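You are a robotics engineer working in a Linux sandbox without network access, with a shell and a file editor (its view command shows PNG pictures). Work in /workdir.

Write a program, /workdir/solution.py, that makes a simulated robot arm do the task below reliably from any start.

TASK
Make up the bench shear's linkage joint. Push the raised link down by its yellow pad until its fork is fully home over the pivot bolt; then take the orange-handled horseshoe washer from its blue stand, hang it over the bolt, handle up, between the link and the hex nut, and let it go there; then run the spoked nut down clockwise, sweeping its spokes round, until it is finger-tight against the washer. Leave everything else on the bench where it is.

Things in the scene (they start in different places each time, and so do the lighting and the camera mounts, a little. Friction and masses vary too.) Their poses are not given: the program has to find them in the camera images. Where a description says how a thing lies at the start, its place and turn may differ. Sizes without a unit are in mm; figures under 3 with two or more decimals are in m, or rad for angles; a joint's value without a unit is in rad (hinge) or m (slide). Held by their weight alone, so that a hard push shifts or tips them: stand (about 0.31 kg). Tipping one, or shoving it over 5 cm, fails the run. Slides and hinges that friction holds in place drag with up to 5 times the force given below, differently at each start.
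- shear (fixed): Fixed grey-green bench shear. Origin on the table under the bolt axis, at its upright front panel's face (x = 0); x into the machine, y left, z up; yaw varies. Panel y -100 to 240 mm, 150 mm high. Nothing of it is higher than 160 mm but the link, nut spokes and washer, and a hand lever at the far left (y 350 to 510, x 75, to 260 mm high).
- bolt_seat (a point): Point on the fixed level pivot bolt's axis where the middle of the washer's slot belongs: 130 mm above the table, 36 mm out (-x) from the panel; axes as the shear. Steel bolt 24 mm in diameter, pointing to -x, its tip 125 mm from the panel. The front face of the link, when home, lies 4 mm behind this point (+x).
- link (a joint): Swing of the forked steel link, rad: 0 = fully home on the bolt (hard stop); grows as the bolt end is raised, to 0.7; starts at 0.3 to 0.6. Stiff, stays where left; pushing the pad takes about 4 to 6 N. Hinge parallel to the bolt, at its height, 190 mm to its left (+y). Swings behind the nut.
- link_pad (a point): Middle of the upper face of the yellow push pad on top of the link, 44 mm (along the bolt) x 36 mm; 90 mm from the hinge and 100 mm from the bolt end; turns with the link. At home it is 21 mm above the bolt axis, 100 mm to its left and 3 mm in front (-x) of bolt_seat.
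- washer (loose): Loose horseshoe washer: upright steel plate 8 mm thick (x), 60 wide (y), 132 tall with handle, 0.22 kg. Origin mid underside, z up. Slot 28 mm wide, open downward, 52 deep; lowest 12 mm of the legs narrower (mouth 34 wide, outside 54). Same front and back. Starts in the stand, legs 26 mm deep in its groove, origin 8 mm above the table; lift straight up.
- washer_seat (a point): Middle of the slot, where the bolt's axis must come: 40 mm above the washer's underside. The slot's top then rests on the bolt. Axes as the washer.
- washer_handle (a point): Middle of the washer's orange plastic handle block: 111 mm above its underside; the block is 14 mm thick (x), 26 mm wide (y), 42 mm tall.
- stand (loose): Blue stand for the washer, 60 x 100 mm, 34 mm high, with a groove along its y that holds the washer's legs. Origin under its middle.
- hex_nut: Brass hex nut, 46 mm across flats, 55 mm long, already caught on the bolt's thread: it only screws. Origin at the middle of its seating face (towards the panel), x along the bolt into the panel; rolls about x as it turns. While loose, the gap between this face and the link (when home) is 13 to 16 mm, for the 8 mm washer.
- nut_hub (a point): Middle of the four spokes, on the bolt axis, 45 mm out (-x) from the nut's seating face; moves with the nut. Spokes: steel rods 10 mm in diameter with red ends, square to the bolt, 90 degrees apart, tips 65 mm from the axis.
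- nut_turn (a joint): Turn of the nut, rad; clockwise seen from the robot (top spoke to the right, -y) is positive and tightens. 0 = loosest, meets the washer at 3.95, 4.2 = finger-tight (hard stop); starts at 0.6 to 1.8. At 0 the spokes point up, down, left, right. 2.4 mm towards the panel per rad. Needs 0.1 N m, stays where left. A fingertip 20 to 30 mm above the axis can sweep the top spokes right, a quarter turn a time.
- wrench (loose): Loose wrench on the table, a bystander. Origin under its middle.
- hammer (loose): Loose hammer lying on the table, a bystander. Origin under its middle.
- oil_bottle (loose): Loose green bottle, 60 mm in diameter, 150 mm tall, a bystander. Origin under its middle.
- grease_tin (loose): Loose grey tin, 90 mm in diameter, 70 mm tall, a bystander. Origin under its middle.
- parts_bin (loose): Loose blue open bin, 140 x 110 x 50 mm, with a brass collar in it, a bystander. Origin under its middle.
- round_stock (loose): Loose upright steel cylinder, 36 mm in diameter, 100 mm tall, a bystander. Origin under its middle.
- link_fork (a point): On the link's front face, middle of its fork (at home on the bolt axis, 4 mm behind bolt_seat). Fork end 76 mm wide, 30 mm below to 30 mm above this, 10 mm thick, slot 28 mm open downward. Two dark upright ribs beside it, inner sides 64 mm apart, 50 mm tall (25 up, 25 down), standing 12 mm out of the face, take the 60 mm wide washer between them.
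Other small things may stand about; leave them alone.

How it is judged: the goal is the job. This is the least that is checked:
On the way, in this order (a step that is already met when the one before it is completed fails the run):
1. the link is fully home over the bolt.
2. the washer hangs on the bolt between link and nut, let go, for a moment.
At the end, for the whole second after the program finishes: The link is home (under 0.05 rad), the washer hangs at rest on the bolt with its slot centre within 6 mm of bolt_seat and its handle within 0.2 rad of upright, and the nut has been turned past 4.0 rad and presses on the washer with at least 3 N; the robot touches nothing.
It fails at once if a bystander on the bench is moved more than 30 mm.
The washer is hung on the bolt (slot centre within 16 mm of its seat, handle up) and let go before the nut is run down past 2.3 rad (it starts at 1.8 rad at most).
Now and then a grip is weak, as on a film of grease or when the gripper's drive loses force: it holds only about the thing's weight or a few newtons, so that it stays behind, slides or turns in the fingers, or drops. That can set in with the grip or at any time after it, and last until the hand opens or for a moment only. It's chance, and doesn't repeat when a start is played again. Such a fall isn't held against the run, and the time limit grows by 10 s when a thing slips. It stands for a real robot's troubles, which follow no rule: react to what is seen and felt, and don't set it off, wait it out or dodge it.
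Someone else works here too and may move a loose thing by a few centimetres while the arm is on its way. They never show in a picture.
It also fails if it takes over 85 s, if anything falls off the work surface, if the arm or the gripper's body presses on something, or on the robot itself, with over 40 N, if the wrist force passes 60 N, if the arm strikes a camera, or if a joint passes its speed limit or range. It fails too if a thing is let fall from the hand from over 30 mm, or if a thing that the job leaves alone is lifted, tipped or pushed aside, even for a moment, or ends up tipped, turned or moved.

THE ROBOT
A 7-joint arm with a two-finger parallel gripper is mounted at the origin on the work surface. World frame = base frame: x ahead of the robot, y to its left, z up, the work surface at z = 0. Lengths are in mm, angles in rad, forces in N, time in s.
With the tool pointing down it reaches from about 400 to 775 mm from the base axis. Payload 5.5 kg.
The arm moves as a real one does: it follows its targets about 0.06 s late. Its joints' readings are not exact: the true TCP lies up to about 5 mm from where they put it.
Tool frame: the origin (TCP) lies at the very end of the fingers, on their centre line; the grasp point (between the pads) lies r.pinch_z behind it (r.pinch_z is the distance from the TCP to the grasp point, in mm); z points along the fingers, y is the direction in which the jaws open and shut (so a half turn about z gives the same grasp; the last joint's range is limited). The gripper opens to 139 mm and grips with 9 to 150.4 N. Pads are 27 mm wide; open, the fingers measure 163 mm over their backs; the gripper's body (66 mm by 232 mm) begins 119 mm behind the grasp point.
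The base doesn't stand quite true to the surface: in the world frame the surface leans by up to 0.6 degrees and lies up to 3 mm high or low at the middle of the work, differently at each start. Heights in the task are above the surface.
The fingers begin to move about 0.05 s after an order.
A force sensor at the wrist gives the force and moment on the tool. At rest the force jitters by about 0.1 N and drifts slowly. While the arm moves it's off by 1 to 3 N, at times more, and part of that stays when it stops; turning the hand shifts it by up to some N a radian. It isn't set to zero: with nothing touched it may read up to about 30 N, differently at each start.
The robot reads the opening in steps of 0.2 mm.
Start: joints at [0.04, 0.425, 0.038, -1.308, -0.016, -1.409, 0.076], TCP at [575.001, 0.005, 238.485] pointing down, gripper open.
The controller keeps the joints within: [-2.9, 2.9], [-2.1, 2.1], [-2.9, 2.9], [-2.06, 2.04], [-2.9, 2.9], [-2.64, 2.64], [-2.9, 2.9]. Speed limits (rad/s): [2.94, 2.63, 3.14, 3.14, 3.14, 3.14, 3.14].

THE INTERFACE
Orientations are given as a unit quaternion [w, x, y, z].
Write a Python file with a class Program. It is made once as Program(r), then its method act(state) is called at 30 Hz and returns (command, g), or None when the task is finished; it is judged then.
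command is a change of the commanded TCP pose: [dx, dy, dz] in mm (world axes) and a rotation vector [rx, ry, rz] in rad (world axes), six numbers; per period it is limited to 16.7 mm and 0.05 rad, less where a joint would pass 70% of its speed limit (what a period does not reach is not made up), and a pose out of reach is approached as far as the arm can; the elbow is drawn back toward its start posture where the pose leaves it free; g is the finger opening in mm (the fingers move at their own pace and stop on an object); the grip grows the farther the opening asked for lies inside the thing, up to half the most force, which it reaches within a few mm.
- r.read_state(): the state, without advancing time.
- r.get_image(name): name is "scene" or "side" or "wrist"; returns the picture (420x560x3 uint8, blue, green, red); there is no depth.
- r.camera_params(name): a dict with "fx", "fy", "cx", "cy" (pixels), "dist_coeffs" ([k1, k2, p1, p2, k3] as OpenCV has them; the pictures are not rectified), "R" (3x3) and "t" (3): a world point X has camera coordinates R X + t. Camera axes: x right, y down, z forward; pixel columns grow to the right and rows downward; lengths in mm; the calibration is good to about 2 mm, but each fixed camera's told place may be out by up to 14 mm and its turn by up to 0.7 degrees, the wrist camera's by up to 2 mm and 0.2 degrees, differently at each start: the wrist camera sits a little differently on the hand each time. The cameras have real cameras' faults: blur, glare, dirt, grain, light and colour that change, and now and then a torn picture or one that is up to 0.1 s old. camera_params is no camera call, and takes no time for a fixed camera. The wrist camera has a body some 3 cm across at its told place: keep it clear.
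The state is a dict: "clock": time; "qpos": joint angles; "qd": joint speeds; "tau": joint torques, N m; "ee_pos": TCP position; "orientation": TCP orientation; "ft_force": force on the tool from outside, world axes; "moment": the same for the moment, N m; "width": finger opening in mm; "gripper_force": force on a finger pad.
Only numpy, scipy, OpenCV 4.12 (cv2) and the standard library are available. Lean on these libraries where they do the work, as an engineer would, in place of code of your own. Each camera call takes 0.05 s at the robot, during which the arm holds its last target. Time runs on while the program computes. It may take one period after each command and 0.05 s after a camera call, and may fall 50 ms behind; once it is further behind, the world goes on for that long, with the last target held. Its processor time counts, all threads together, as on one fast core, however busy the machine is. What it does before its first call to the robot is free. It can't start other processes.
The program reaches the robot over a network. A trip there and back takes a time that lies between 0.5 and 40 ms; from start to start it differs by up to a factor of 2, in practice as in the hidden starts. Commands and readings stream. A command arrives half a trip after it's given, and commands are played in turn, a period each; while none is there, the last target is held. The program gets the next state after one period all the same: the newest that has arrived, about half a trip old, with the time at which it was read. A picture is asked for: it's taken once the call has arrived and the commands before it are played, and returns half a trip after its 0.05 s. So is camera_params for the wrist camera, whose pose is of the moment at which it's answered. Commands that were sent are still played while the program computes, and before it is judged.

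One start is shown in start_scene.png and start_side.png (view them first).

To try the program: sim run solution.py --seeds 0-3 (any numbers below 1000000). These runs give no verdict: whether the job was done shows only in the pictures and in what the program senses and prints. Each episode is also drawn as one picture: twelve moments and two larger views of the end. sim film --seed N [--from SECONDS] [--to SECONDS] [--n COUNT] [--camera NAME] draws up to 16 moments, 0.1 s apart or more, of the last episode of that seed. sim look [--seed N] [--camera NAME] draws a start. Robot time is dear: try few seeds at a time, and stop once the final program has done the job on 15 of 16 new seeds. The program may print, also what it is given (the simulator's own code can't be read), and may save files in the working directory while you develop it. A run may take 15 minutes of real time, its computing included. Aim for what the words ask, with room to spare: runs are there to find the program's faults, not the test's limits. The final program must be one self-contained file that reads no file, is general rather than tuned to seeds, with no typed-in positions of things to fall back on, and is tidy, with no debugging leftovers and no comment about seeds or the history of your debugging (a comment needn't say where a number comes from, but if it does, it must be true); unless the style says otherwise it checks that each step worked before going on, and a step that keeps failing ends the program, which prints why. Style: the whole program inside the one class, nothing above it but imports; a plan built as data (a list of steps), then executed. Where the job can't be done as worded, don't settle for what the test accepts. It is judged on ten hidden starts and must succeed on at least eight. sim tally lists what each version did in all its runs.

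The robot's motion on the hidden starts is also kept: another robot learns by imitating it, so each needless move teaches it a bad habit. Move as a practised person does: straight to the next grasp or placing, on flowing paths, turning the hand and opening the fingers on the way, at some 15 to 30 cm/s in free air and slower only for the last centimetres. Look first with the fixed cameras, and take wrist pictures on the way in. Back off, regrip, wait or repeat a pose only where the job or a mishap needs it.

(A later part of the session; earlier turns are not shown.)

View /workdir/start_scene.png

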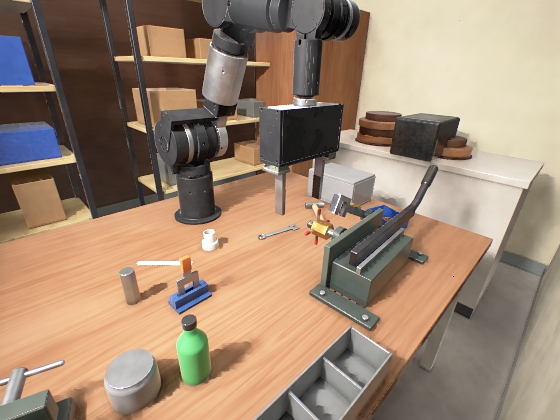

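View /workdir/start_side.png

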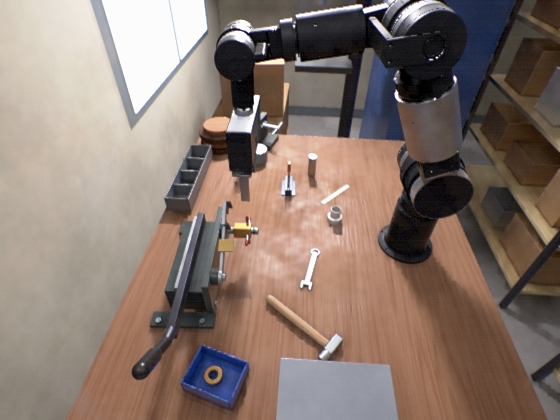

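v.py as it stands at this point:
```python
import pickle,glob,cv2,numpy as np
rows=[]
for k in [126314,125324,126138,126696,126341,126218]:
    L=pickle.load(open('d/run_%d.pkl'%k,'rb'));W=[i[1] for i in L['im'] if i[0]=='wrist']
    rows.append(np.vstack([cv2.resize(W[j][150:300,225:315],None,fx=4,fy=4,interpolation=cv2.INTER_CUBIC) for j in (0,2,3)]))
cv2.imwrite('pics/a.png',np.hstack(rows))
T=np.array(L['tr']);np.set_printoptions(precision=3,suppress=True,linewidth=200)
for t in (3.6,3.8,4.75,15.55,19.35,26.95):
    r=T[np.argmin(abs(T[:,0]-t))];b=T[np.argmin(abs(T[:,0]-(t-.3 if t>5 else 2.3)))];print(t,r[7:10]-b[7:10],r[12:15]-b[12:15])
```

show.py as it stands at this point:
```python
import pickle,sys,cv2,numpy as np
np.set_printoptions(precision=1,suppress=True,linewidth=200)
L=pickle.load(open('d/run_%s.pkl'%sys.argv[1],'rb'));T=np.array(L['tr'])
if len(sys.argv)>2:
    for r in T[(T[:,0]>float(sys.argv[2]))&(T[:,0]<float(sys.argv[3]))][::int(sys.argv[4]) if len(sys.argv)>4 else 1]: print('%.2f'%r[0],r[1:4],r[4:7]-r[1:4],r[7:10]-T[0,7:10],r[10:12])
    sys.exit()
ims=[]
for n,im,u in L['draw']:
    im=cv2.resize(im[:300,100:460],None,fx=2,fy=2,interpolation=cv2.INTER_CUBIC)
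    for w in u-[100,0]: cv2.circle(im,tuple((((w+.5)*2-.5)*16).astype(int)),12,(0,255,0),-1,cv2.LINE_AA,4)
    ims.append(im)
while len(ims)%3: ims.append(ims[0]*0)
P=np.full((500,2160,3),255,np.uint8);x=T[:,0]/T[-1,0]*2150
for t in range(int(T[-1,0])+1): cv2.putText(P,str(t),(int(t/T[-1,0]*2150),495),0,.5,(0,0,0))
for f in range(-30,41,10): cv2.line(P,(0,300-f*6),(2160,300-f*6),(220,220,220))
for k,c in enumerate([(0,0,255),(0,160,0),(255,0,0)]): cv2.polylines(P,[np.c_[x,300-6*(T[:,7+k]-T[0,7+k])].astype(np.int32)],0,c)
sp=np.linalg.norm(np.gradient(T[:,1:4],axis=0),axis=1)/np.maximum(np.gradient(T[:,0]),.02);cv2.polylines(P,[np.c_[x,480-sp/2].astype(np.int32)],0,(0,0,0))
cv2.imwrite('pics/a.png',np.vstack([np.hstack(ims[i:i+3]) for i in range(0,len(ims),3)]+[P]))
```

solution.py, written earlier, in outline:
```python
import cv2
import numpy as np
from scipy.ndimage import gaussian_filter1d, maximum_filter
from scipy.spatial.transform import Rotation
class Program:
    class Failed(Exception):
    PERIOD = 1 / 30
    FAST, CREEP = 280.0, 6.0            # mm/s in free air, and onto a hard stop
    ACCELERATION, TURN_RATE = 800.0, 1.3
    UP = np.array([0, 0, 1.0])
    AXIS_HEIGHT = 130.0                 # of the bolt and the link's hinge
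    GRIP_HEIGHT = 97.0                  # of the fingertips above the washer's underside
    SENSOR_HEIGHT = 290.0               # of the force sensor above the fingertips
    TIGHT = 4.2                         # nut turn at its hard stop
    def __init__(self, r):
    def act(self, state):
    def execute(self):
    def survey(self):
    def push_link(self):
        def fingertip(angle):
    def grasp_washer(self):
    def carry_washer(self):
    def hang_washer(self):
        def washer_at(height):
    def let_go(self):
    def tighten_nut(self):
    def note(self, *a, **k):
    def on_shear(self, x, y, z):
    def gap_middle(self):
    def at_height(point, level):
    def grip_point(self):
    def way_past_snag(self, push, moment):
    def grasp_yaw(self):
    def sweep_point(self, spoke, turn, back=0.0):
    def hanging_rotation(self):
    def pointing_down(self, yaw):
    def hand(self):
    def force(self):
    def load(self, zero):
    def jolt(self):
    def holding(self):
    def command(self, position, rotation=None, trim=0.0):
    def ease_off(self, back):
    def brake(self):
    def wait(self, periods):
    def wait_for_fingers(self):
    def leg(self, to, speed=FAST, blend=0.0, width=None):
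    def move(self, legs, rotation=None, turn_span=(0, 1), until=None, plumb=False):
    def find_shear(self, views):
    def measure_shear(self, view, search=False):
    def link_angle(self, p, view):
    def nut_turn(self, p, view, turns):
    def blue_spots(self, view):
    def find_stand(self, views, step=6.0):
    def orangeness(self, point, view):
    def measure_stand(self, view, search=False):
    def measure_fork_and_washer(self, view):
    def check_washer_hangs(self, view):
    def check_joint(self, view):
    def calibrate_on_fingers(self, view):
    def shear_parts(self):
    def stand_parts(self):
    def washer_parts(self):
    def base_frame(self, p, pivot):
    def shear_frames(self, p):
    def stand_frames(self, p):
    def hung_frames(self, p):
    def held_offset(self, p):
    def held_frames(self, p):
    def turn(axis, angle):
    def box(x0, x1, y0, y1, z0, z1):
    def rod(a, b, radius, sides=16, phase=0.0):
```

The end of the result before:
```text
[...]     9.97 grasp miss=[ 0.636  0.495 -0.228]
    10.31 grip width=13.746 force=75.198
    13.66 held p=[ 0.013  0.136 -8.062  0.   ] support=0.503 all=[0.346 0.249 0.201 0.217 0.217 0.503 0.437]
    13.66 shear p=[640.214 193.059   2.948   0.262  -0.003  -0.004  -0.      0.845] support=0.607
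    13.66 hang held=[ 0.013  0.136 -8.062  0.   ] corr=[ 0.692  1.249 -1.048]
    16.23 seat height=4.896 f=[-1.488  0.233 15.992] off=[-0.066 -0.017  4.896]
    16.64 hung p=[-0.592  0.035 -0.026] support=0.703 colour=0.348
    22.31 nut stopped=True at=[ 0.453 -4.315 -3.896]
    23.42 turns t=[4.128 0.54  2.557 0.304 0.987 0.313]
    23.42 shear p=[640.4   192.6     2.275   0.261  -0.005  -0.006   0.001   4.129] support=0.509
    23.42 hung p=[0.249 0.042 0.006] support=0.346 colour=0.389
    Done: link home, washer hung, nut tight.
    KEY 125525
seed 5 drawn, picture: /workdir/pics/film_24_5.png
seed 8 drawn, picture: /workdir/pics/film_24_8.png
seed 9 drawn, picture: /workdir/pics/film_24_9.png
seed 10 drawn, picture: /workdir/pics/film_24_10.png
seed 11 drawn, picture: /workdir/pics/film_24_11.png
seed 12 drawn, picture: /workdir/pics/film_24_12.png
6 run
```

```bash
cd /workdir; cat > v.py <<'E'
import pickle,glob,cv2,numpy as np
rows=[]
for k in [123976,127742,125525,124428,124149]:
    L=pickle.load(open('d/run_%d.pkl'%k,'rb'));D=L['draw'];i=[j for j,d in enumerate(D) if d[0]=='held'][0]
    col=[]
    for n,im,u in (D[i-1],D[i]):
        im=cv2.resize(im[150:300,240:300],None,fx=7,fy=7,interpolation=cv2.INTER_CUBIC)
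        for w in u-[240,150]: cv2.circle(im,tuple((((w+.5)*7-.5)*16).astype(int)),20,(0,255,0),-1,cv2.LINE_AA,4)
        col.append(im)
    rows.append(np.vstack(col))
cv2.imwrite('pics/a.png',np.hstack(rows))
E
python3 v.py; python3 show.py 123976 8.3 9.2;  python3 show.py 127742 8.7 10
```

View /workdir/pics/a.png

```text
8.32 [ 516.7 -270.9  129.7] [  0.7   0.2 -13.2] [-0.8 -0.6  0.2] [54.  0.]
8.35 [ 517.1 -270.5  126.4] [  0.3  -0.2 -13.4] [-0.6  0.1 -0.3] [54.  0.]
8.38 [ 517.5 -270.2  123. ] [ -0.1  -0.4 -13.1] [-0.4 -0.2 -0.3] [54.  0.]
8.42 [ 517.8 -270.1  119.5] [ -0.4  -0.6 -12. ] [-0.5  0.  -0.3] [54.  0.]
8.45 [ 517.9 -270.1  116. ] [ -0.6  -0.6 -10.1] [-0.3 -0.4 -1. ] [54.  0.]
8.48 [ 517.9 -270.1  112.5] [-0.5 -0.6 -7.3] [-0.2 -0.5 -0.3] [54.  0.]
8.52 [ 517.5 -270.1  109.3] [-0.2 -0.6 -4.4] [-0.7 -0.4 -0.6] [54.  0.]
8.55 [ 517.1 -270.1  106.7] [ 0.3 -0.6 -1.9] [-0.7 -0.6 -1.3] [54.  0.]
8.58 [ 516.6 -270.1  104.9] [ 0.7 -0.6 -0.1] [-1.1 -0.  -1.8] [54.  0.]
8.62 [ 516.3 -270.2  104. ] [ 1.  -0.5  0.8] [-1.   0.2 -1.5] [54.  0.]
8.65 [ 516.3 -270.4  103.7] [ 1.  -0.2  1.1] [-1.   0.1 -0.7] [54.  0.]
8.68 [ 516.5 -270.7  103.7] [0.9 0.  1.1] [-0.6 -0.2 -0.3] [54.  0.]
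8.72 [ 516.7 -270.9  103.9] [0.6 0.3 0.9] [-0.5 -0.  -0. ] [54.  0.]
8.87 [ 517.3 -271.1  105.1] [ 0.   0.4 -0.3] [-0.7 -0.5  0. ] [54.  0.]
8.90 [ 517.4 -271.1  105.3] [-0.   0.4 -0.5] [-0.   0.3  0. ] [54.  0.]
8.93 [ 517.3 -271.2  105.3] [ 0.1  0.5 -0.5] [-0.6 -0.2  0. ] [52.9  0. ]
8.97 [ 517.2 -271.2  105.2] [ 0.2  0.6 -0.4] [-0.6 -0.3 -0.2] [47.6  0. ]
9.00 [ 517.2 -271.1  105.1] [ 0.2  0.4 -0.3] [-0.5 -0.2 -0.3] [40.1  0. ]
9.03 [ 517.2 -270.9  105. ] [ 0.1  0.2 -0.2] [-0.6 -0.  -0.6] [31.5  0. ]
9.07 [ 517.2 -270.8  104.9] [ 0.1  0.1 -0.2] [-0.6 -0.1 -0.4] [22.3  0. ]
9.10 [ 517.3 -270.7  105. ] [ 0.1  0.1 -0.2] [-2.1  0.4 -0.6] [13.7 75.8]
9.13 [ 517.2 -270.7  105. ] [ 0.1  0.1 -0.2] [-0.6 -0.3 -2.4] [13.7 75.2]
9.17 [ 517.2 -270.7  105. ] [ 0.2  0.1 -0.2] [-0.6 -0.1 -2.6] [13.7 75.2]
8.71 [ 435.2 -172.9  105.2] [-0.8  0.1 -0.8] [-0.3  0.6  0.3] [13.7 75.2]
8.74 [ 435.2 -172.9  105.2] [-0.8  0.1 -0.8] [-0.2  0.8  1.4] [13.7 75.2]
8.78 [ 435.2 -173.   105.2] [-0.8  0.1 -0.6] [-0.1  0.8  1.2] [13.7 75.2]
8.81 [ 435.2 -173.   105.2] [-0.8  0.1  0. ] [0.2 0.9 1.4] [13.7 75.2]
8.84 [ 435.1 -172.9  105.2] [-0.7  0.1  1.4] [0.3 0.7 0.1] [13.7 75.2]
8.88 [ 435.1 -173.   105.2] [-0.8  0.2  3.5] [-0.5  0.6 -2.8] [13.7 42.3]
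8.91 [ 435.2 -173.1  105.5] [-0.8  0.3  6.4] [ 1.5  0.2 -2. ] [14.  18.1]
8.94 [ 434.7 -172.9  106.1] [-0.3  0.1  9.6] [ 0.8  0.4 -3.3] [14.  14.4]
8.97 [ 433.9 -172.7  107.5] [ 0.5 -0.1 12.3] [ 0.2  0.6 -3.7] [14.  13.7]
9.01 [ 433.3 -172.6  109.9] [ 1.1 -0.3 14.2] [-0.2  0.7 -3.4] [14.  13.5]
9.04 [ 433.1 -172.5  113.4] [ 1.3 -0.3 15.1] [ 0.1  0.8 -3.3] [14.  13.5]
9.07 [ 433.4 -172.6  117.7] [ 1.  -0.2 15.3] [-0.5  0.3 -1.9] [14.  13.5]
9.11 [ 433.8 -172.8  122.6] [ 0.6 -0.  15.5] [-0.2 -0.4 -1.1] [14.  13.5]
9.14 [ 434.2 -173.   127.5] [ 0.2  0.1 16.4] [ 0.1 -0.4 -1.1] [14.  13.5]
9.18 [ 434.5 -173.   132.6] [-0.1  0.2 18. ] [-0.5 -0.  -1.8] [14.  13.5]
9.21 [ 434.6 -173.   137.8] [-0.2  0.2 20.4] [-0.4  0.6 -2.7] [13.7 13.3]
9.24 [ 434.5 -172.9  143.4] [-0.1  0.1 19.7] [-0.8  1.  -1.4] [7.8 0. ]
9.28 [ 434.3 -172.9  149.6] [ 0.1  0.  16.6] [-0.6  1.4 -1.7] [3.8 0. ]
9.31 [ 434.3 -172.9  156.5] [ 0.1  0.  11.8] [-0.7  1.1  1.3] [1.9 0. ]
9.34 [ 435.  -173.1  163. ] [-0.6  0.3  6.7] [-0.2  0.7  2.5] [0.9 0. ]
9.38 [ 436.  -173.4  168. ] [-1.6  0.6  2.6] [0.8 0.6 4.3] [0.5 0. ]
9.41 [ 436.6 -173.6  171.3] [-2.2  0.8 -0.1] [0.7 0.3 2.6] [0.5 0. ]
9.44 [ 436.6 -173.6  173.1] [-2.2  0.7 -1.6] [0.  0.4 1.5] [0.5 0. ]
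9.47 [ 436.2 -173.4  173.7] [-1.8  0.6 -2.2] [-0.5  0.9  1. ] [0.5 0. ]
9.51 [ 435.7 -173.2  173.7] [-1.3  0.4 -2. ] [-0.8  1.1  0. ] [0.5 0. ]
9.54 [ 435.3 -173.   173.5] [-0.9  0.2 -1.2] [-0.8  0.9  0. ] [0.5 0. ]
9.57 [ 435.1 -173.   173.2] [-0.7  0.2  0.2] [-0.3  0.8  0. ] [2.6 0. ]
9.61 [ 434.9 -173.   173. ] [-0.5  0.1  1.7] [ 0.2  0.6 -0.2] [8.5 0. ]
9.64 [ 434.5 -172.8  172.9] [0.1 0.  2.7] [-0.3  0.5 -1.1] [16.4  0. ]
9.68 [ 434.1 -172.7  173.2] [ 0.8 -0.   2.5] [-0.6  0.4 -0.4] [25.4  0. ]
9.71 [ 433.8 -172.7  173.8] [ 1.1 -0.1  1.9] [-0.8  0.5 -0. ] [34.6  0. ]
9.74 [ 434.  -172.7  174.5] [ 0.9 -0.   1.1] [-0.6  0.8  0.4] [43.6  0. ]
9.78 [ 434.5 -172.8  175.1] [0.4 0.1 0.6] [0.1 0.4 0.8] [48.8  0. ]
9.81 [ 435.  -172.9  175.4] [-0.   0.1  0.3] [0.6 0.2 0.7] [51.4  0. ]
9.84 [ 435.1 -172.8  175.5] [-0.2  0.1  0.2] [-0.3  0.7 -0.1] [52.9  0. ]
9.88 [ 435.3 -172.8  175.6] [-0.3  0.1  0.1] [-0.1  0.6  0.1] [53.3  0. ]
9.91 [ 435.4 -172.9  175.7] [-0.5  0.1 -0.1] [-0.2  0.5  0.1] [53.8  0. ]
9.94 [ 435.5 -172.9  175.9] [-0.6  0.2 -0.2] [0.  0.6 0.1] [53.8  0. ]
```

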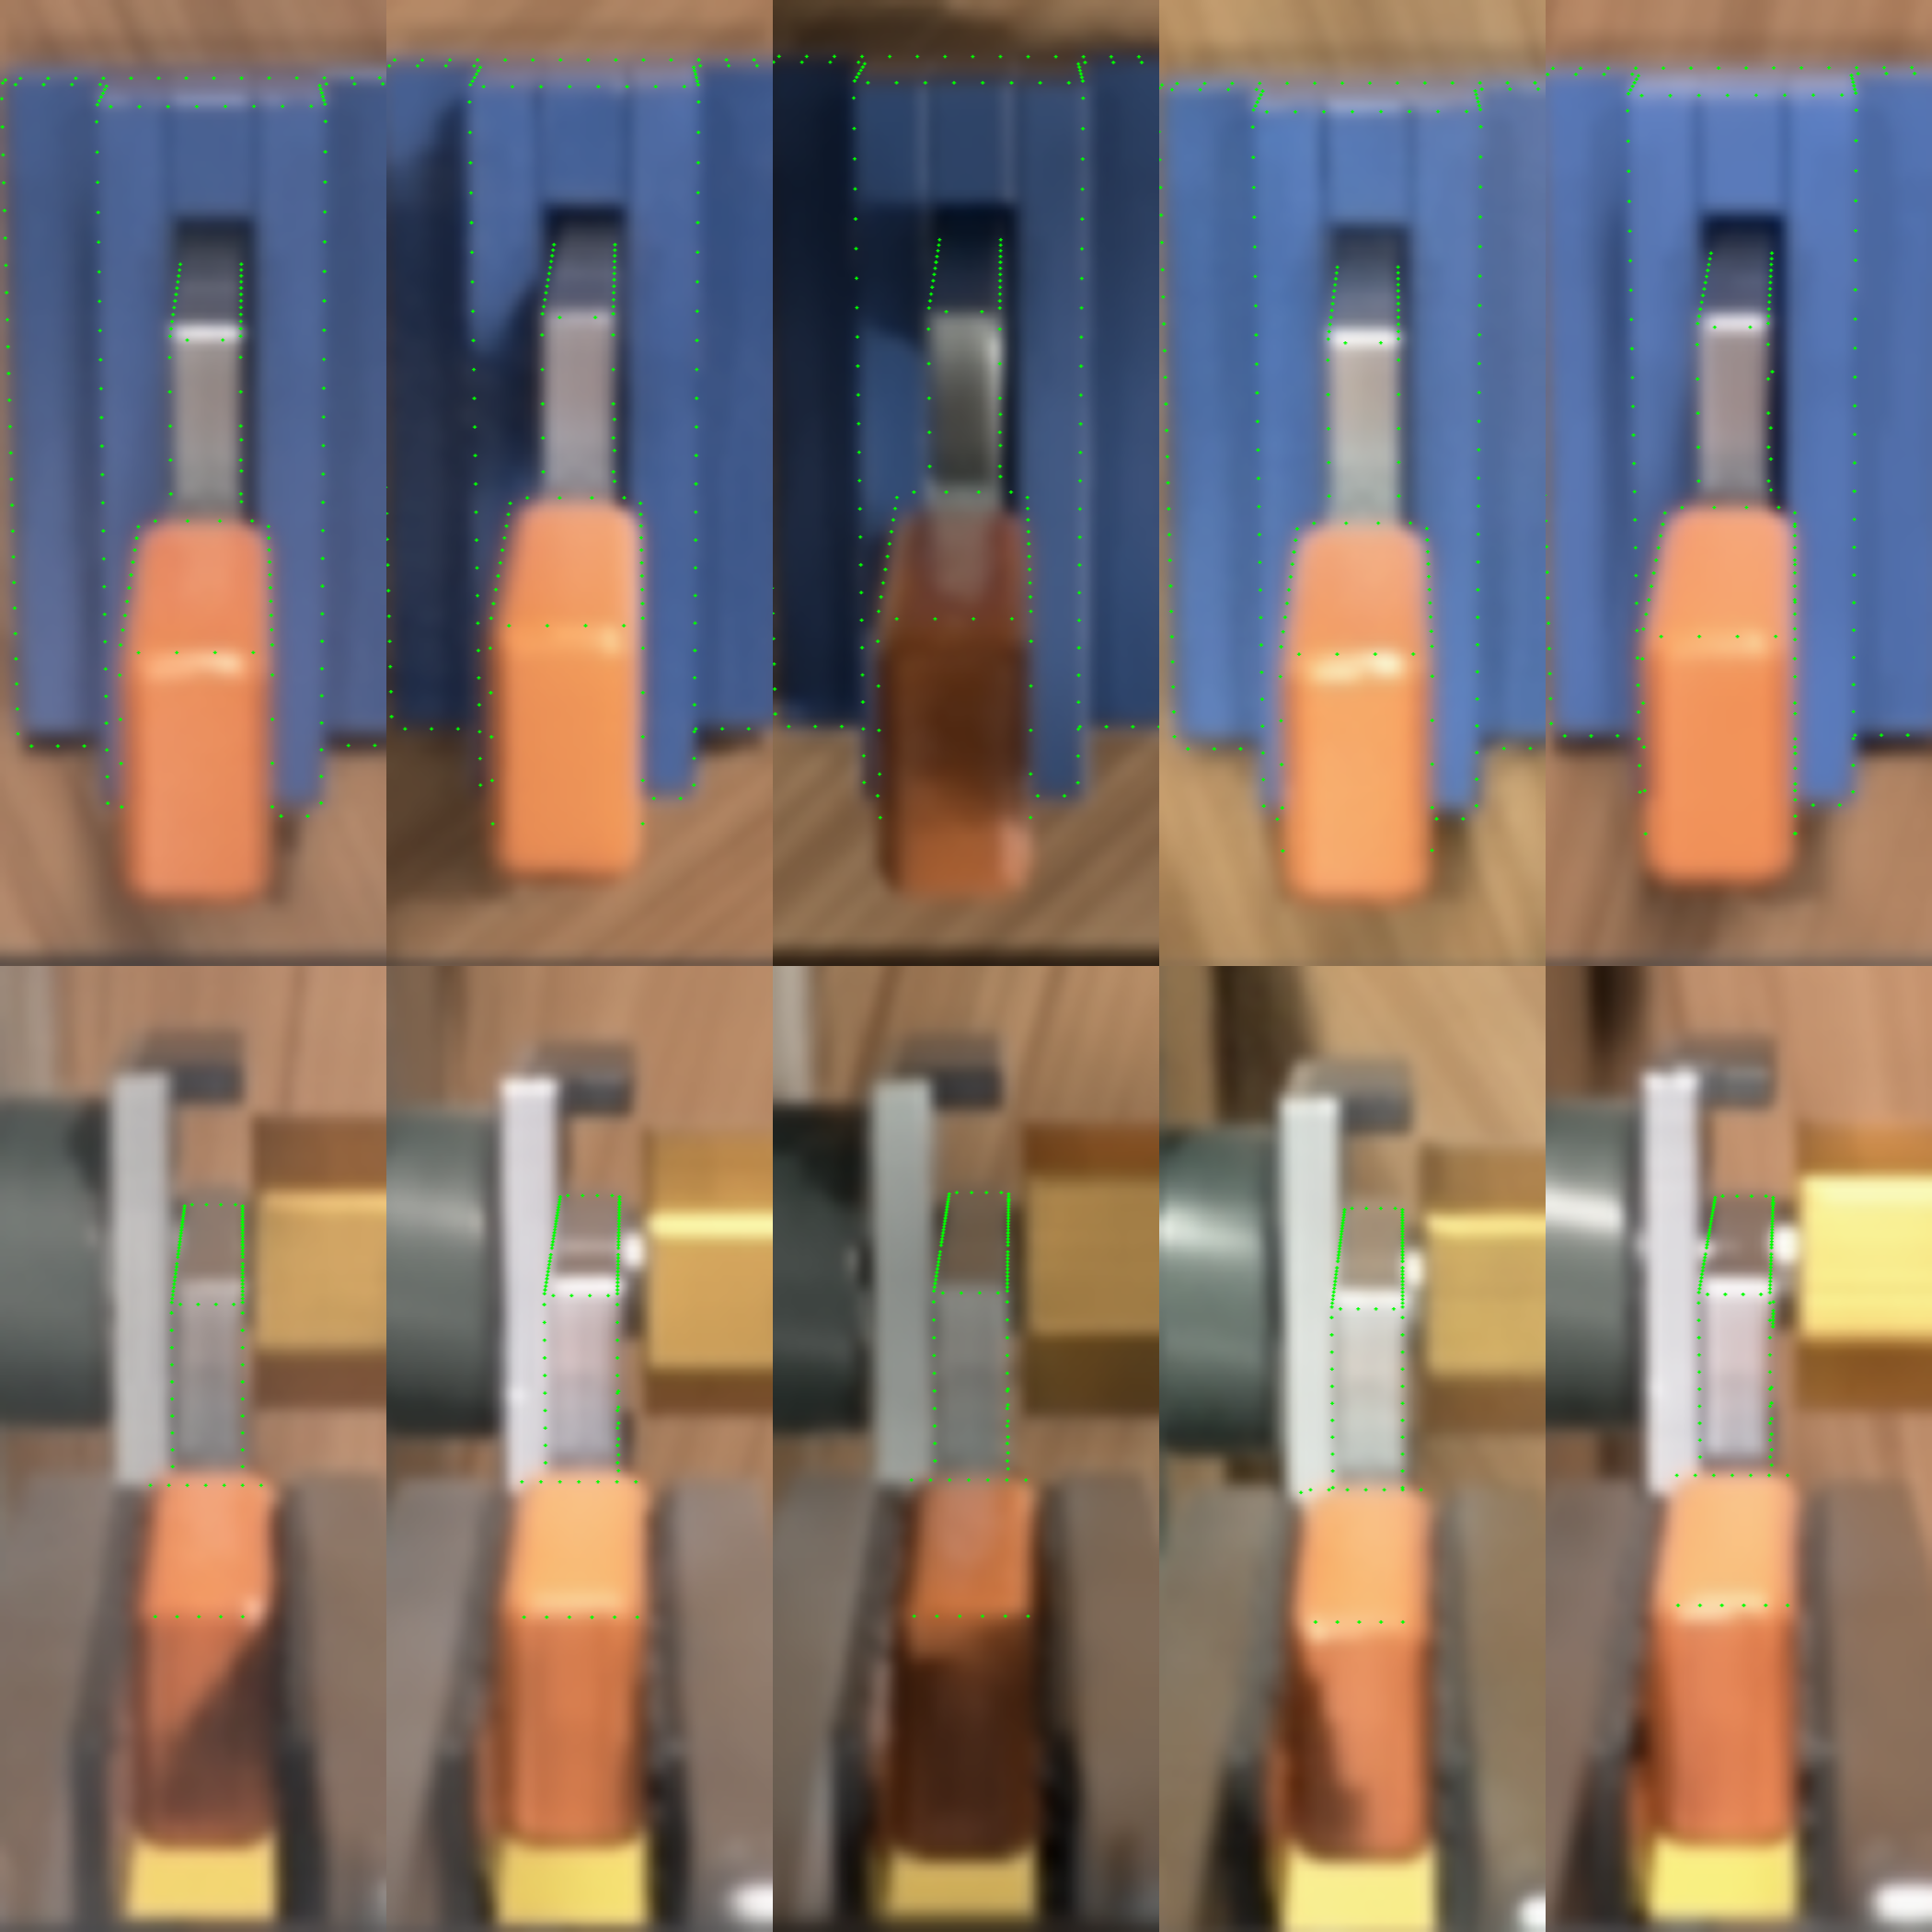

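```bash
cd /workdir; cat > off2.py <<'E'
import pickle,glob,time,cv2,numpy as np
from solution import Program
np.set_printoptions(precision=2,suppress=True,linewidth=200)
class R:
    def get_image(s,n): return s.cur[1]
    def camera_params(s,n): return s.cur[2]
    def read_state(s): return s.cur[3]
def load(f,P=Program):
    L=pickle.load(open(f,'rb'));r=R();p=P(r);N=L['notes']
    fi=[n for n in N if n[1]=='fingers'][0][2];p.camera_shift=-np.r_[fi['p'][:2],0]*(fi['support']>.1)
    def view(i): r.cur=L['im'][i];return p.look('wrist')
    return L,N,p,view
if __name__=='__main__':
  # shoulder height from oblique views
  for f in sorted(glob.glob('d/p2*.pkl')):
    d=pickle.load(open(f,'rb'));r=R();p=Program(r)
    for v in d['views'][3:]:
        r.cur=[0,*v];w=p.look('wrist')
        try:p.measure_stand(w,True)
        except p.Failed: continue
        m=p.build([p.stand_parts(),p.washer_parts()[1:],[p.box(-4,4,-30,30,52,72)]],lambda q:(lambda F:F+[(F[1][0],F[1][1]+[0,0,q[9]])])(p.stand_frames(q)),3)
        print(f,p.fit(m,np.r_[p.stand,0],w,[2,2,2,.02,0,0,.3,.5,.005,6],(3,2,2,1.5))[0][9]+72)
  S=[]
  for f in sorted(glob.glob('d/run*.pkl')):
    L,N,p,view=load(f);n=[n for n in N if n[1]=='held'][0];v=view(n[3]);pos,Rt=p.hand()
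    # profile against the ray's slope in the tool frame
    eye=Rt.T@(v['eye']-pos);sl=np.arange(.13,.53,.001)
    X=np.array([[[eye[0]-a*260,y,eye[2]+260] for y in (-2,-1,0,1,2)] for a in sl])@Rt.T+pos
    pr=p.lookup(v['smooth'],p.project(v,X)).mean(1);g=np.linalg.norm(pr[4:]-pr[:-4],axis=1);s=sl[2:-2]
    pk=[i for i in range(1,len(g)-1) if g[i]>g[i-1] and g[i]>=g[i+1] and g[i]>.2]
    print(f,eye,'seat',[round(n[2]['height'],1) for n in N if n[1]=='seat'],' '.join('%.3f(%.1f)'%(s[i],g[i]) for i in pk))
    print('     nominal',np.array([(eye[0]-y)/(97-z-eye[2]) for y,z in ((30,12),(30,76),(30,70),(12.5,90),(12.5,131.5),(-12.4,132))]).round(3).tolist())
    S.append((pr**2-8).clip(0,255).astype(np.uint8)[:,None].repeat(30,1))
  cv2.imwrite('pics/a.png',cv2.resize(np.hstack(S),None,fx=2.5,fy=2.5))
E
python3 off2.py
```

```text
d/p2_123845.pkl 73.35336829376423
d/p2_123845.pkl 74.41122789314647
d/p2_126092.pkl 73.07033865157501
d/p2_126092.pkl 73.35240134381905
d/p2_126218.pkl 74.030512686354
d/p2_126218.pkl 73.65809676871159
d/p2_126341.pkl 71.21611069021994
d/p2_126341.pkl 71.46314222063276
d/p2_126696.pkl 70.84743732008681
d/p2_126696.pkl 72.81493371012444
d/run_123845.pkl [  85.45    5.22 -240.08] seat [np.float64(0.3)] 0.137(0.9) 0.152(1.9) 0.171(0.3) 0.206(3.3) 0.214(2.1) 0.224(0.3) 0.251(0.3) 0.285(0.7) 0.294(1.8) 0.347(0.6) 0.360(1.4) 0.462(0.7) 0.471(1.4) 0.513(1.4)
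     nominal [0.171, 0.212, 0.208, 0.295, 0.355, 0.477]
d/run_123976.pkl [  84.88    3.94 -240.09] seat [np.float64(53.2), np.float64(0.9)] 0.134(2.2) 0.170(0.6) 0.210(1.8) 0.219(0.4) 0.224(0.4) 0.248(0.4) 0.285(0.4) 0.297(1.7) 0.338(0.2) 0.362(0.8) 0.397(0.7) 0.399(0.7) 0.402(0.7) 0.405(0.7) 0.407(0.7) 0.461(0.6) 0.475(2.8) 0.510(3.2)
     nominal [0.169, 0.21, 0.205, 0.293, 0.352, 0.474]
d/run_124149.pkl [  85.59    5.99 -240.08] seat [np.float64(-1.8)] 0.137(2.1) 0.173(1.0) 0.192(0.8) 0.199(0.8) 0.209(4.3) 0.218(1.0) 0.251(0.4) 0.288(1.9) 0.297(2.0) 0.352(0.8) 0.364(1.6) 0.475(2.0) 0.510(2.6)
     nominal [0.171, 0.213, 0.208, 0.296, 0.356, 0.478]
d/run_124428.pkl [  86.25    3.9  -240.11] seat [np.float64(-0.7)] 0.147(1.9) 0.160(0.2) 0.174(1.0) 0.199(0.4) 0.214(2.9) 0.223(0.9) 0.233(0.2) 0.254(0.3) 0.294(0.9) 0.303(1.1) 0.360(0.3) 0.372(1.0) 0.444(0.6) 0.472(0.4) 0.482(3.0) 0.520(2.6)
     nominal [0.173, 0.215, 0.211, 0.298, 0.359, 0.481]
d/run_125324.pkl [  85.58    5.14 -240.09] seat [np.float64(1.2)] 0.133(0.7) 0.145(0.6) 0.151(1.0) 0.209(1.9) 0.252(0.4) 0.283(0.7) 0.294(0.5) 0.325(0.2) 0.340(0.3) 0.342(0.3) 0.355(0.4) 0.366(0.3) 0.374(0.3) 0.385(0.3) 0.387(0.3) 0.434(0.2) 0.469(2.9) 0.522(2.6)
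     nominal [0.171, 0.213, 0.208, 0.296, 0.355, 0.478]
d/run_125525.pkl [  84.79    4.87 -240.08] seat [np.float64(4.9)] 0.137(2.7) 0.169(0.5) 0.212(1.5) 0.248(0.4) 0.288(0.3) 0.298(1.1) 0.338(0.4) 0.363(1.2) 0.365(1.2) 0.383(0.6) 0.410(0.2) 0.459(0.3) 0.481(4.0) 0.508(3.0)
     nominal [0.169, 0.21, 0.205, 0.293, 0.352, 0.474]
d/run_126138.pkl [  86.21    4.25 -240.08] seat [np.float64(4.9)] 0.133(1.1) 0.151(1.8) 0.169(0.5) 0.204(3.0) 0.212(0.7) 0.255(0.4) 0.280(0.6) 0.288(1.7) 0.339(0.2) 0.351(0.9) 0.353(0.9) 0.415(0.5) 0.449(0.3) 0.459(2.7) 0.521(2.4)
     nominal [0.173, 0.215, 0.21, 0.298, 0.359, 0.481]
d/run_126218.pkl [  83.31    4.05 -240.07] seat [np.float64(-3.7)] 0.134(2.9) 0.165(0.9) 0.202(1.8) 0.243(0.4) 0.276(0.5) 0.285(1.8) 0.325(0.4) 0.341(0.5) 0.343(0.5) 0.347(0.5) 0.350(0.5) 0.352(0.5) 0.367(1.7) 0.369(1.7) 0.393(0.2) 0.437(0.3) 0.439(0.3) 0.453(3.8) 0.491(2.5) 0.522(0.3)
     nominal [0.164, 0.204, 0.2, 0.287, 0.344, 0.467]
d/run_126314.pkl [  84.8     4.44 -240.09] seat [np.float64(-0.6)] 0.136(1.1) 0.153(0.7) 0.168(1.5) 0.203(1.5) 0.284(0.6) 0.292(0.4) 0.358(0.3) 0.421(0.7) 0.445(0.4) 0.468(2.1)
     nominal [0.169, 0.21, 0.205, 0.293, 0.352, 0.474]
d/run_126341.pkl [  84.17    4.63 -240.07] seat [np.float64(0.6)] 0.148(2.6) 0.172(0.4) 0.194(0.3) 0.207(3.1) 0.216(1.2) 0.246(0.5) 0.270(0.2) 0.286(0.8) 0.295(1.8) 0.338(0.2) 0.351(1.2) 0.362(2.1) 0.447(0.4) 0.466(0.8) 0.475(2.3) 0.497(2.1)
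     nominal [0.167, 0.207, 0.203, 0.29, 0.349, 0.471]
d/run_126696.pkl [  85.28    4.82 -240.09] seat [np.float64(2.6)] 0.137(1.8) 0.151(2.2) 0.171(0.7) 0.190(0.3) 0.196(0.3) 0.206(4.4) 0.214(2.2) 0.250(0.4) 0.283(0.8) 0.292(2.0) 0.346(0.5) 0.357(1.5) 0.458(0.7) 0.468(1.3) 0.511(1.9)
     nominal [0.17, 0.212, 0.207, 0.295, 0.354, 0.476]
d/run_127742.pkl [  85.54    5.26 -240.08] seat [np.float64(5.8)] 0.140(2.2) 0.171(0.3) 0.192(1.1) 0.199(1.4) 0.208(3.8) 0.217(1.3) 0.251(0.4) 0.286(0.8) 0.295(1.5) 0.351(0.6) 0.362(1.5) 0.466(0.4) 0.468(0.4) 0.475(2.3) 0.513(3.4)
     nominal [0.171, 0.213, 0.208, 0.296, 0.355, 0.478]
```

```bash
cd /workdir; python3 show.py 123976 11.3 12.1; echo; python3 show.py 124428 11.7 12.4; echo;  python3 show.py 125525 20.2 22.6 2
```

```text
11.33 [617.2  -3.2 307.5] [ 4.2  9.  -1.3] [ 0.2  1.4 -2.9] [13.7 75.2]
11.37 [618.8   1.1 307. ] [ 3.2  6.2 -0.8] [ 0.4  1.  -2.6] [13.7 75.2]
11.40 [620.1   4.3 306.5] [ 2.2  3.7 -0.3] [ 0.4  1.1 -2.9] [13.7 75.2]
11.43 [621.    6.7 306.2] [1.3 1.5 0. ] [ 0.1  1.4 -2.7] [13.7 75.2]
11.47 [621.7   8.2 305.9] [0.7 0.1 0.3] [ 0.4  1.  -2.4] [13.7 75.2]
11.50 [622.    9.  305.7] [ 0.3 -0.6  0.5] [ 0.1  0.7 -2.9] [13.7 75.2]
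11.53 [622.2   9.  305.7] [ 0.2 -0.7  0.5] [ 0.   0.2 -3. ] [13.7 75.2]
11.57 [622.2   8.9 305.9] [ 0.2 -0.6  0.3] [-0.6 -0.7 -2.2] [13.7 75.2]
11.60 [622.2   8.8 305.9] [ 0.2 -0.4  0.3] [-0.7 -0.7 -2.9] [13.7 75.2]
11.63 [622.1   8.5 305.9] [ 0.2 -0.2  0.3] [-0.6 -0.5 -2.9] [13.7 75.2]
11.67 [622.1   8.3 305.9] [0.3 0.1 0.3] [-0.7 -0.5 -2.9] [13.7 75.2]
11.70 [622.1   8.  305.9] [0.3 0.4 0.3] [-0.6 -0.6 -3. ] [13.7 75.2]
11.85 [622.2   7.3 306.4] [ 0.2  1.  -0.4] [-0.6 -0.5 -2.7] [13.7 75.2]
11.88 [622.2   7.4 306.4] [ 0.2  0.9 -1.1] [-0.7 -0.5 -2.8] [13.7 75.2]
11.92 [622.2   7.4 306.5] [ 0.2  0.6 -2.5] [-0.5 -0.3 -2.6] [13.7 75.2]
11.95 [622.2   7.4 306.5] [ 0.3  0.3 -4.6] [-0.5 -0.3 -3. ] [13.7 75.2]
11.98 [622.1   7.4 306.4] [ 0.5 -0.1 -7.7] [-0.9 -0.4 -1.5] [13.7 75.2]
12.02 [622.3   7.2 305.9] [  0.4  -0.5 -11. ] [-0.8 -0.6 -0.6] [13.7 75.2]
12.05 [622.7   7.1 304.4] [  0.1  -1.  -14.1] [-0.6 -0.8 -0.2] [13.7 75.2]
12.08 [623.2   7.  302. ] [ -0.2  -1.5 -16.3] [-0.5 -0.1 -0.7] [13.7 75.2]

11.73 [473.2 -12.9 307.8] [-0.1  7.4 -3. ] [ 0.5  2.2 -2. ] [13.7 35.5]
11.77 [473.3  -9.3 307.7] [-0.2  4.6 -2.9] [ 0.4  2.7 -1.7] [13.7 35.5]
11.80 [473.4  -6.6 307.6] [-0.3  2.3 -2.7] [ 0.4  2.1 -1.9] [13.7 35.5]
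11.83 [473.4  -5.  307.5] [-0.4  0.7 -2.7] [ 0.3  1.2 -1.9] [13.7 35.5]
11.87 [473.5  -4.  307.5] [-0.4 -0.3 -2.6] [-0.3  1.8 -1.6] [13.7 35.5]
11.90 [473.5  -3.7 307.4] [-0.5 -0.6 -2.6] [-0.   1.5 -1.8] [13.7 35.5]
11.93 [473.5  -3.9 307.2] [-0.4 -0.4 -2.4] [-0.1  0.9 -1.9] [13.7 35.5]
11.97 [473.3  -4.5 307. ] [-0.3  0.2 -2.1] [-0.2  0.5 -1.6] [13.7 35.5]
12.00 [473.2  -5.1 306.7] [-0.1  0.8 -1.8] [ 0.   0.2 -1.6] [13.7 35.5]
12.03 [473.1  -5.6 306.4] [-0.   1.4 -1.5] [-0.1  0.1 -1.6] [13.7 35.5]
12.07 [472.9  -6.  306. ] [ 0.1  1.7 -1.2] [-0.1  0.1 -2. ] [13.7 35.5]
12.21 [472.8  -5.8 305.2] [ 0.3  1.6 -0.6] [ 0.   0.6 -2.1] [13.7 35.5]
12.24 [472.9  -5.6 305.2] [ 0.1  1.3 -1.2] [-0.1 -0.1 -2. ] [13.7 35.5]
12.28 [473.   -5.3 305.3] [-0.   1.  -2.6] [-0.2 -0.  -1.7] [13.7 35.5]
12.31 [473.2  -5.  305.2] [-0.2  0.6 -4.8] [-0.3 -0.1 -1.7] [13.7 35.5]
12.34 [473.6  -4.6 305.1] [-0.7  0.2 -7.8] [-0.4  0.2 -0.7] [13.7 35.5]
12.38 [474.3  -4.3 304.3] [ -1.4  -0.2 -11. ] [0.2 0.3 0.2] [13.7 35.5]

20.21 [540.5 225.5 207.9] [ -0.5   0.4 -17.6] [0.4 1.1 2.6] [0.5 0. ]
20.27 [539.8 228.2 199.3] [  0.2  -2.3 -18.2] [0.2 1.6 1.9] [0.5 0. ]
20.34 [539.5 227.6 188.9] [  0.5  -1.9 -14.4] [-0.5  0.9  0.2] [0.5 0. ]
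20.41 [539.3 226.  179.3] [ 1.4 -2.6 -7.5] [-0.2  0.1 -1.2] [0.5 0. ]
20.48 [539.  224.9 172.7] [ 2.5 -4.4 -1.1] [-0.3  1.  -1.8] [0.5 0. ]
20.54 [539.3 223.1 170.2] [ 2.9 -5.5  1.7] [-0.4  1.1 -1.5] [0.5 0. ]
20.61 [540.6 220.1 170.5] [ 2.7 -5.9  2.7] [-0.1  0.4 -0.3] [0.5 0. ]
20.68 [542.  216.8 171.4] [ 2.9 -7.6  4.9] [-0.2  0.6 -0.1] [0.5 0. ]
20.74 [543.1 213.6 173.2] [  3.7 -10.6   6.2] [-1.3  2.5 -1.6] [0.5 0.9]
20.81 [544.7 208.7 176.7] [  4.2 -12.4   5. ] [-1.4  2.4 -2.1] [0.5 0.8]
20.88 [547.1 202.  180.4] [  3.9 -12.5   2.8] [-1.7  2.3 -1.1] [0.5 1. ]
20.94 [549.6 194.6 183.1] [  3.6 -12.1   0.3] [-1.5  2.6 -1.1] [0.5 1. ]
21.01 [552.  187.3 184.6] [  3.5 -11.8  -1.7] [-0.8  2.8 -1.3] [0.5 1.2]
21.07 [554.2 180.3 184.8] [  3.4 -11.5  -3.7] [-0.7  3.2 -1.2] [0.5 1.2]
21.14 [556.3 173.3 184.7] [  3.4 -11.1  -6.3] [-1.7  3.3 -0.7] [0.5 1.2]
21.21 [558.7 166.7 183.2] [  3.  -10.5  -8.3] [-2.1  2.5  0.8] [0.5 1.3]
21.27 [560.8 160.1 180. ] [ 2.7 -9.3 -9.5] [-1.5  1.7  2.4] [0.5 1.3]
21.34 [562.8 153.8 175.8] [ 1.9 -6.7 -9. ] [-1.7  0.8  4.9] [0.5 1.4]
21.41 [564.5 148.3 170.9] [ 0.8 -2.8 -5.9] [0.1 1.3 3.6] [0.5 1.8]
21.48 [565.5 144.9 166.7] [ 0.   0.1 -2.6] [ 2.2 -0.1  6.5] [0.5 2.9]
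21.54 [566.  143.5 164.8] [-0.3  0.9 -1.4] [ 1.7 -1.   8.8] [0.5 3.4]
21.61 [566.2 143.3 164.3] [-0.3  0.6 -1.6] [ 0.5 -1.7 10.2] [0.5 3.5]
21.68 [566.3 143.1 164. ] [-0.3  0.2 -2.1] [-0.1 -1.6 10.6] [0.5 3.6]
21.74 [566.5 142.7 163.6] [-0.2  0.1 -2.4] [-0.5 -1.6 10.3] [0.5 3.7]
21.81 [566.7 142.3 163. ] [-0.2  0.1 -2.6] [-0.6 -1.4 10.8] [0.5 3.9]
21.88 [566.8 141.7 162.2] [-0.2  0.1 -2.6] [-0.7 -1.2 11.2] [0.5 4.4]
21.94 [567.  141.2 161.4] [-0.2  0.2 -2.6] [-0.4 -1.6 12. ] [0.5 4.6]
22.01 [567.2 140.7 160.7] [-0.3  0.2 -2.6] [-0.7 -1.5 12.3] [0.5 4.9]
22.07 [567.4 140.2 159.9] [-0.3  0.3 -2.7] [-0.3 -1.2 12.4] [0.5 5.3]
22.14 [567.5 139.8 159.2] [-0.3  0.3 -2.8] [-2.4 -0.4 17.7] [0.5 7.8]
22.21 [567.6 139.5 158.7] [-0.2  0.2 -3.1] [-4.3  0.2 22.4] [ 0.5 10. ]
22.27 [567.7 139.2 158.1] [-0.1  0.  -3.4] [-6.   0.8 26.9] [ 0.5 12.1]
22.34 [567.7 139.  157.6] [-0.2  0.5  1.2] [-7.9  1.  31.6] [ 0.5 14.2]
22.41 [567.6 138.8 157.9] [-0.1  0.8  1.7] [-4.5  4.2 23.7] [ 0.5 12. ]
22.48 [567.9 139.1 159. ] [-0.5  0.9  4.2] [-3.4  3.7 13.8] [0.5 7.1]
22.54 [567.6 139.3 159.5] [-0.4  1.6 10.6] [0.2 3.9 7.6] [0.5 5.2]
```

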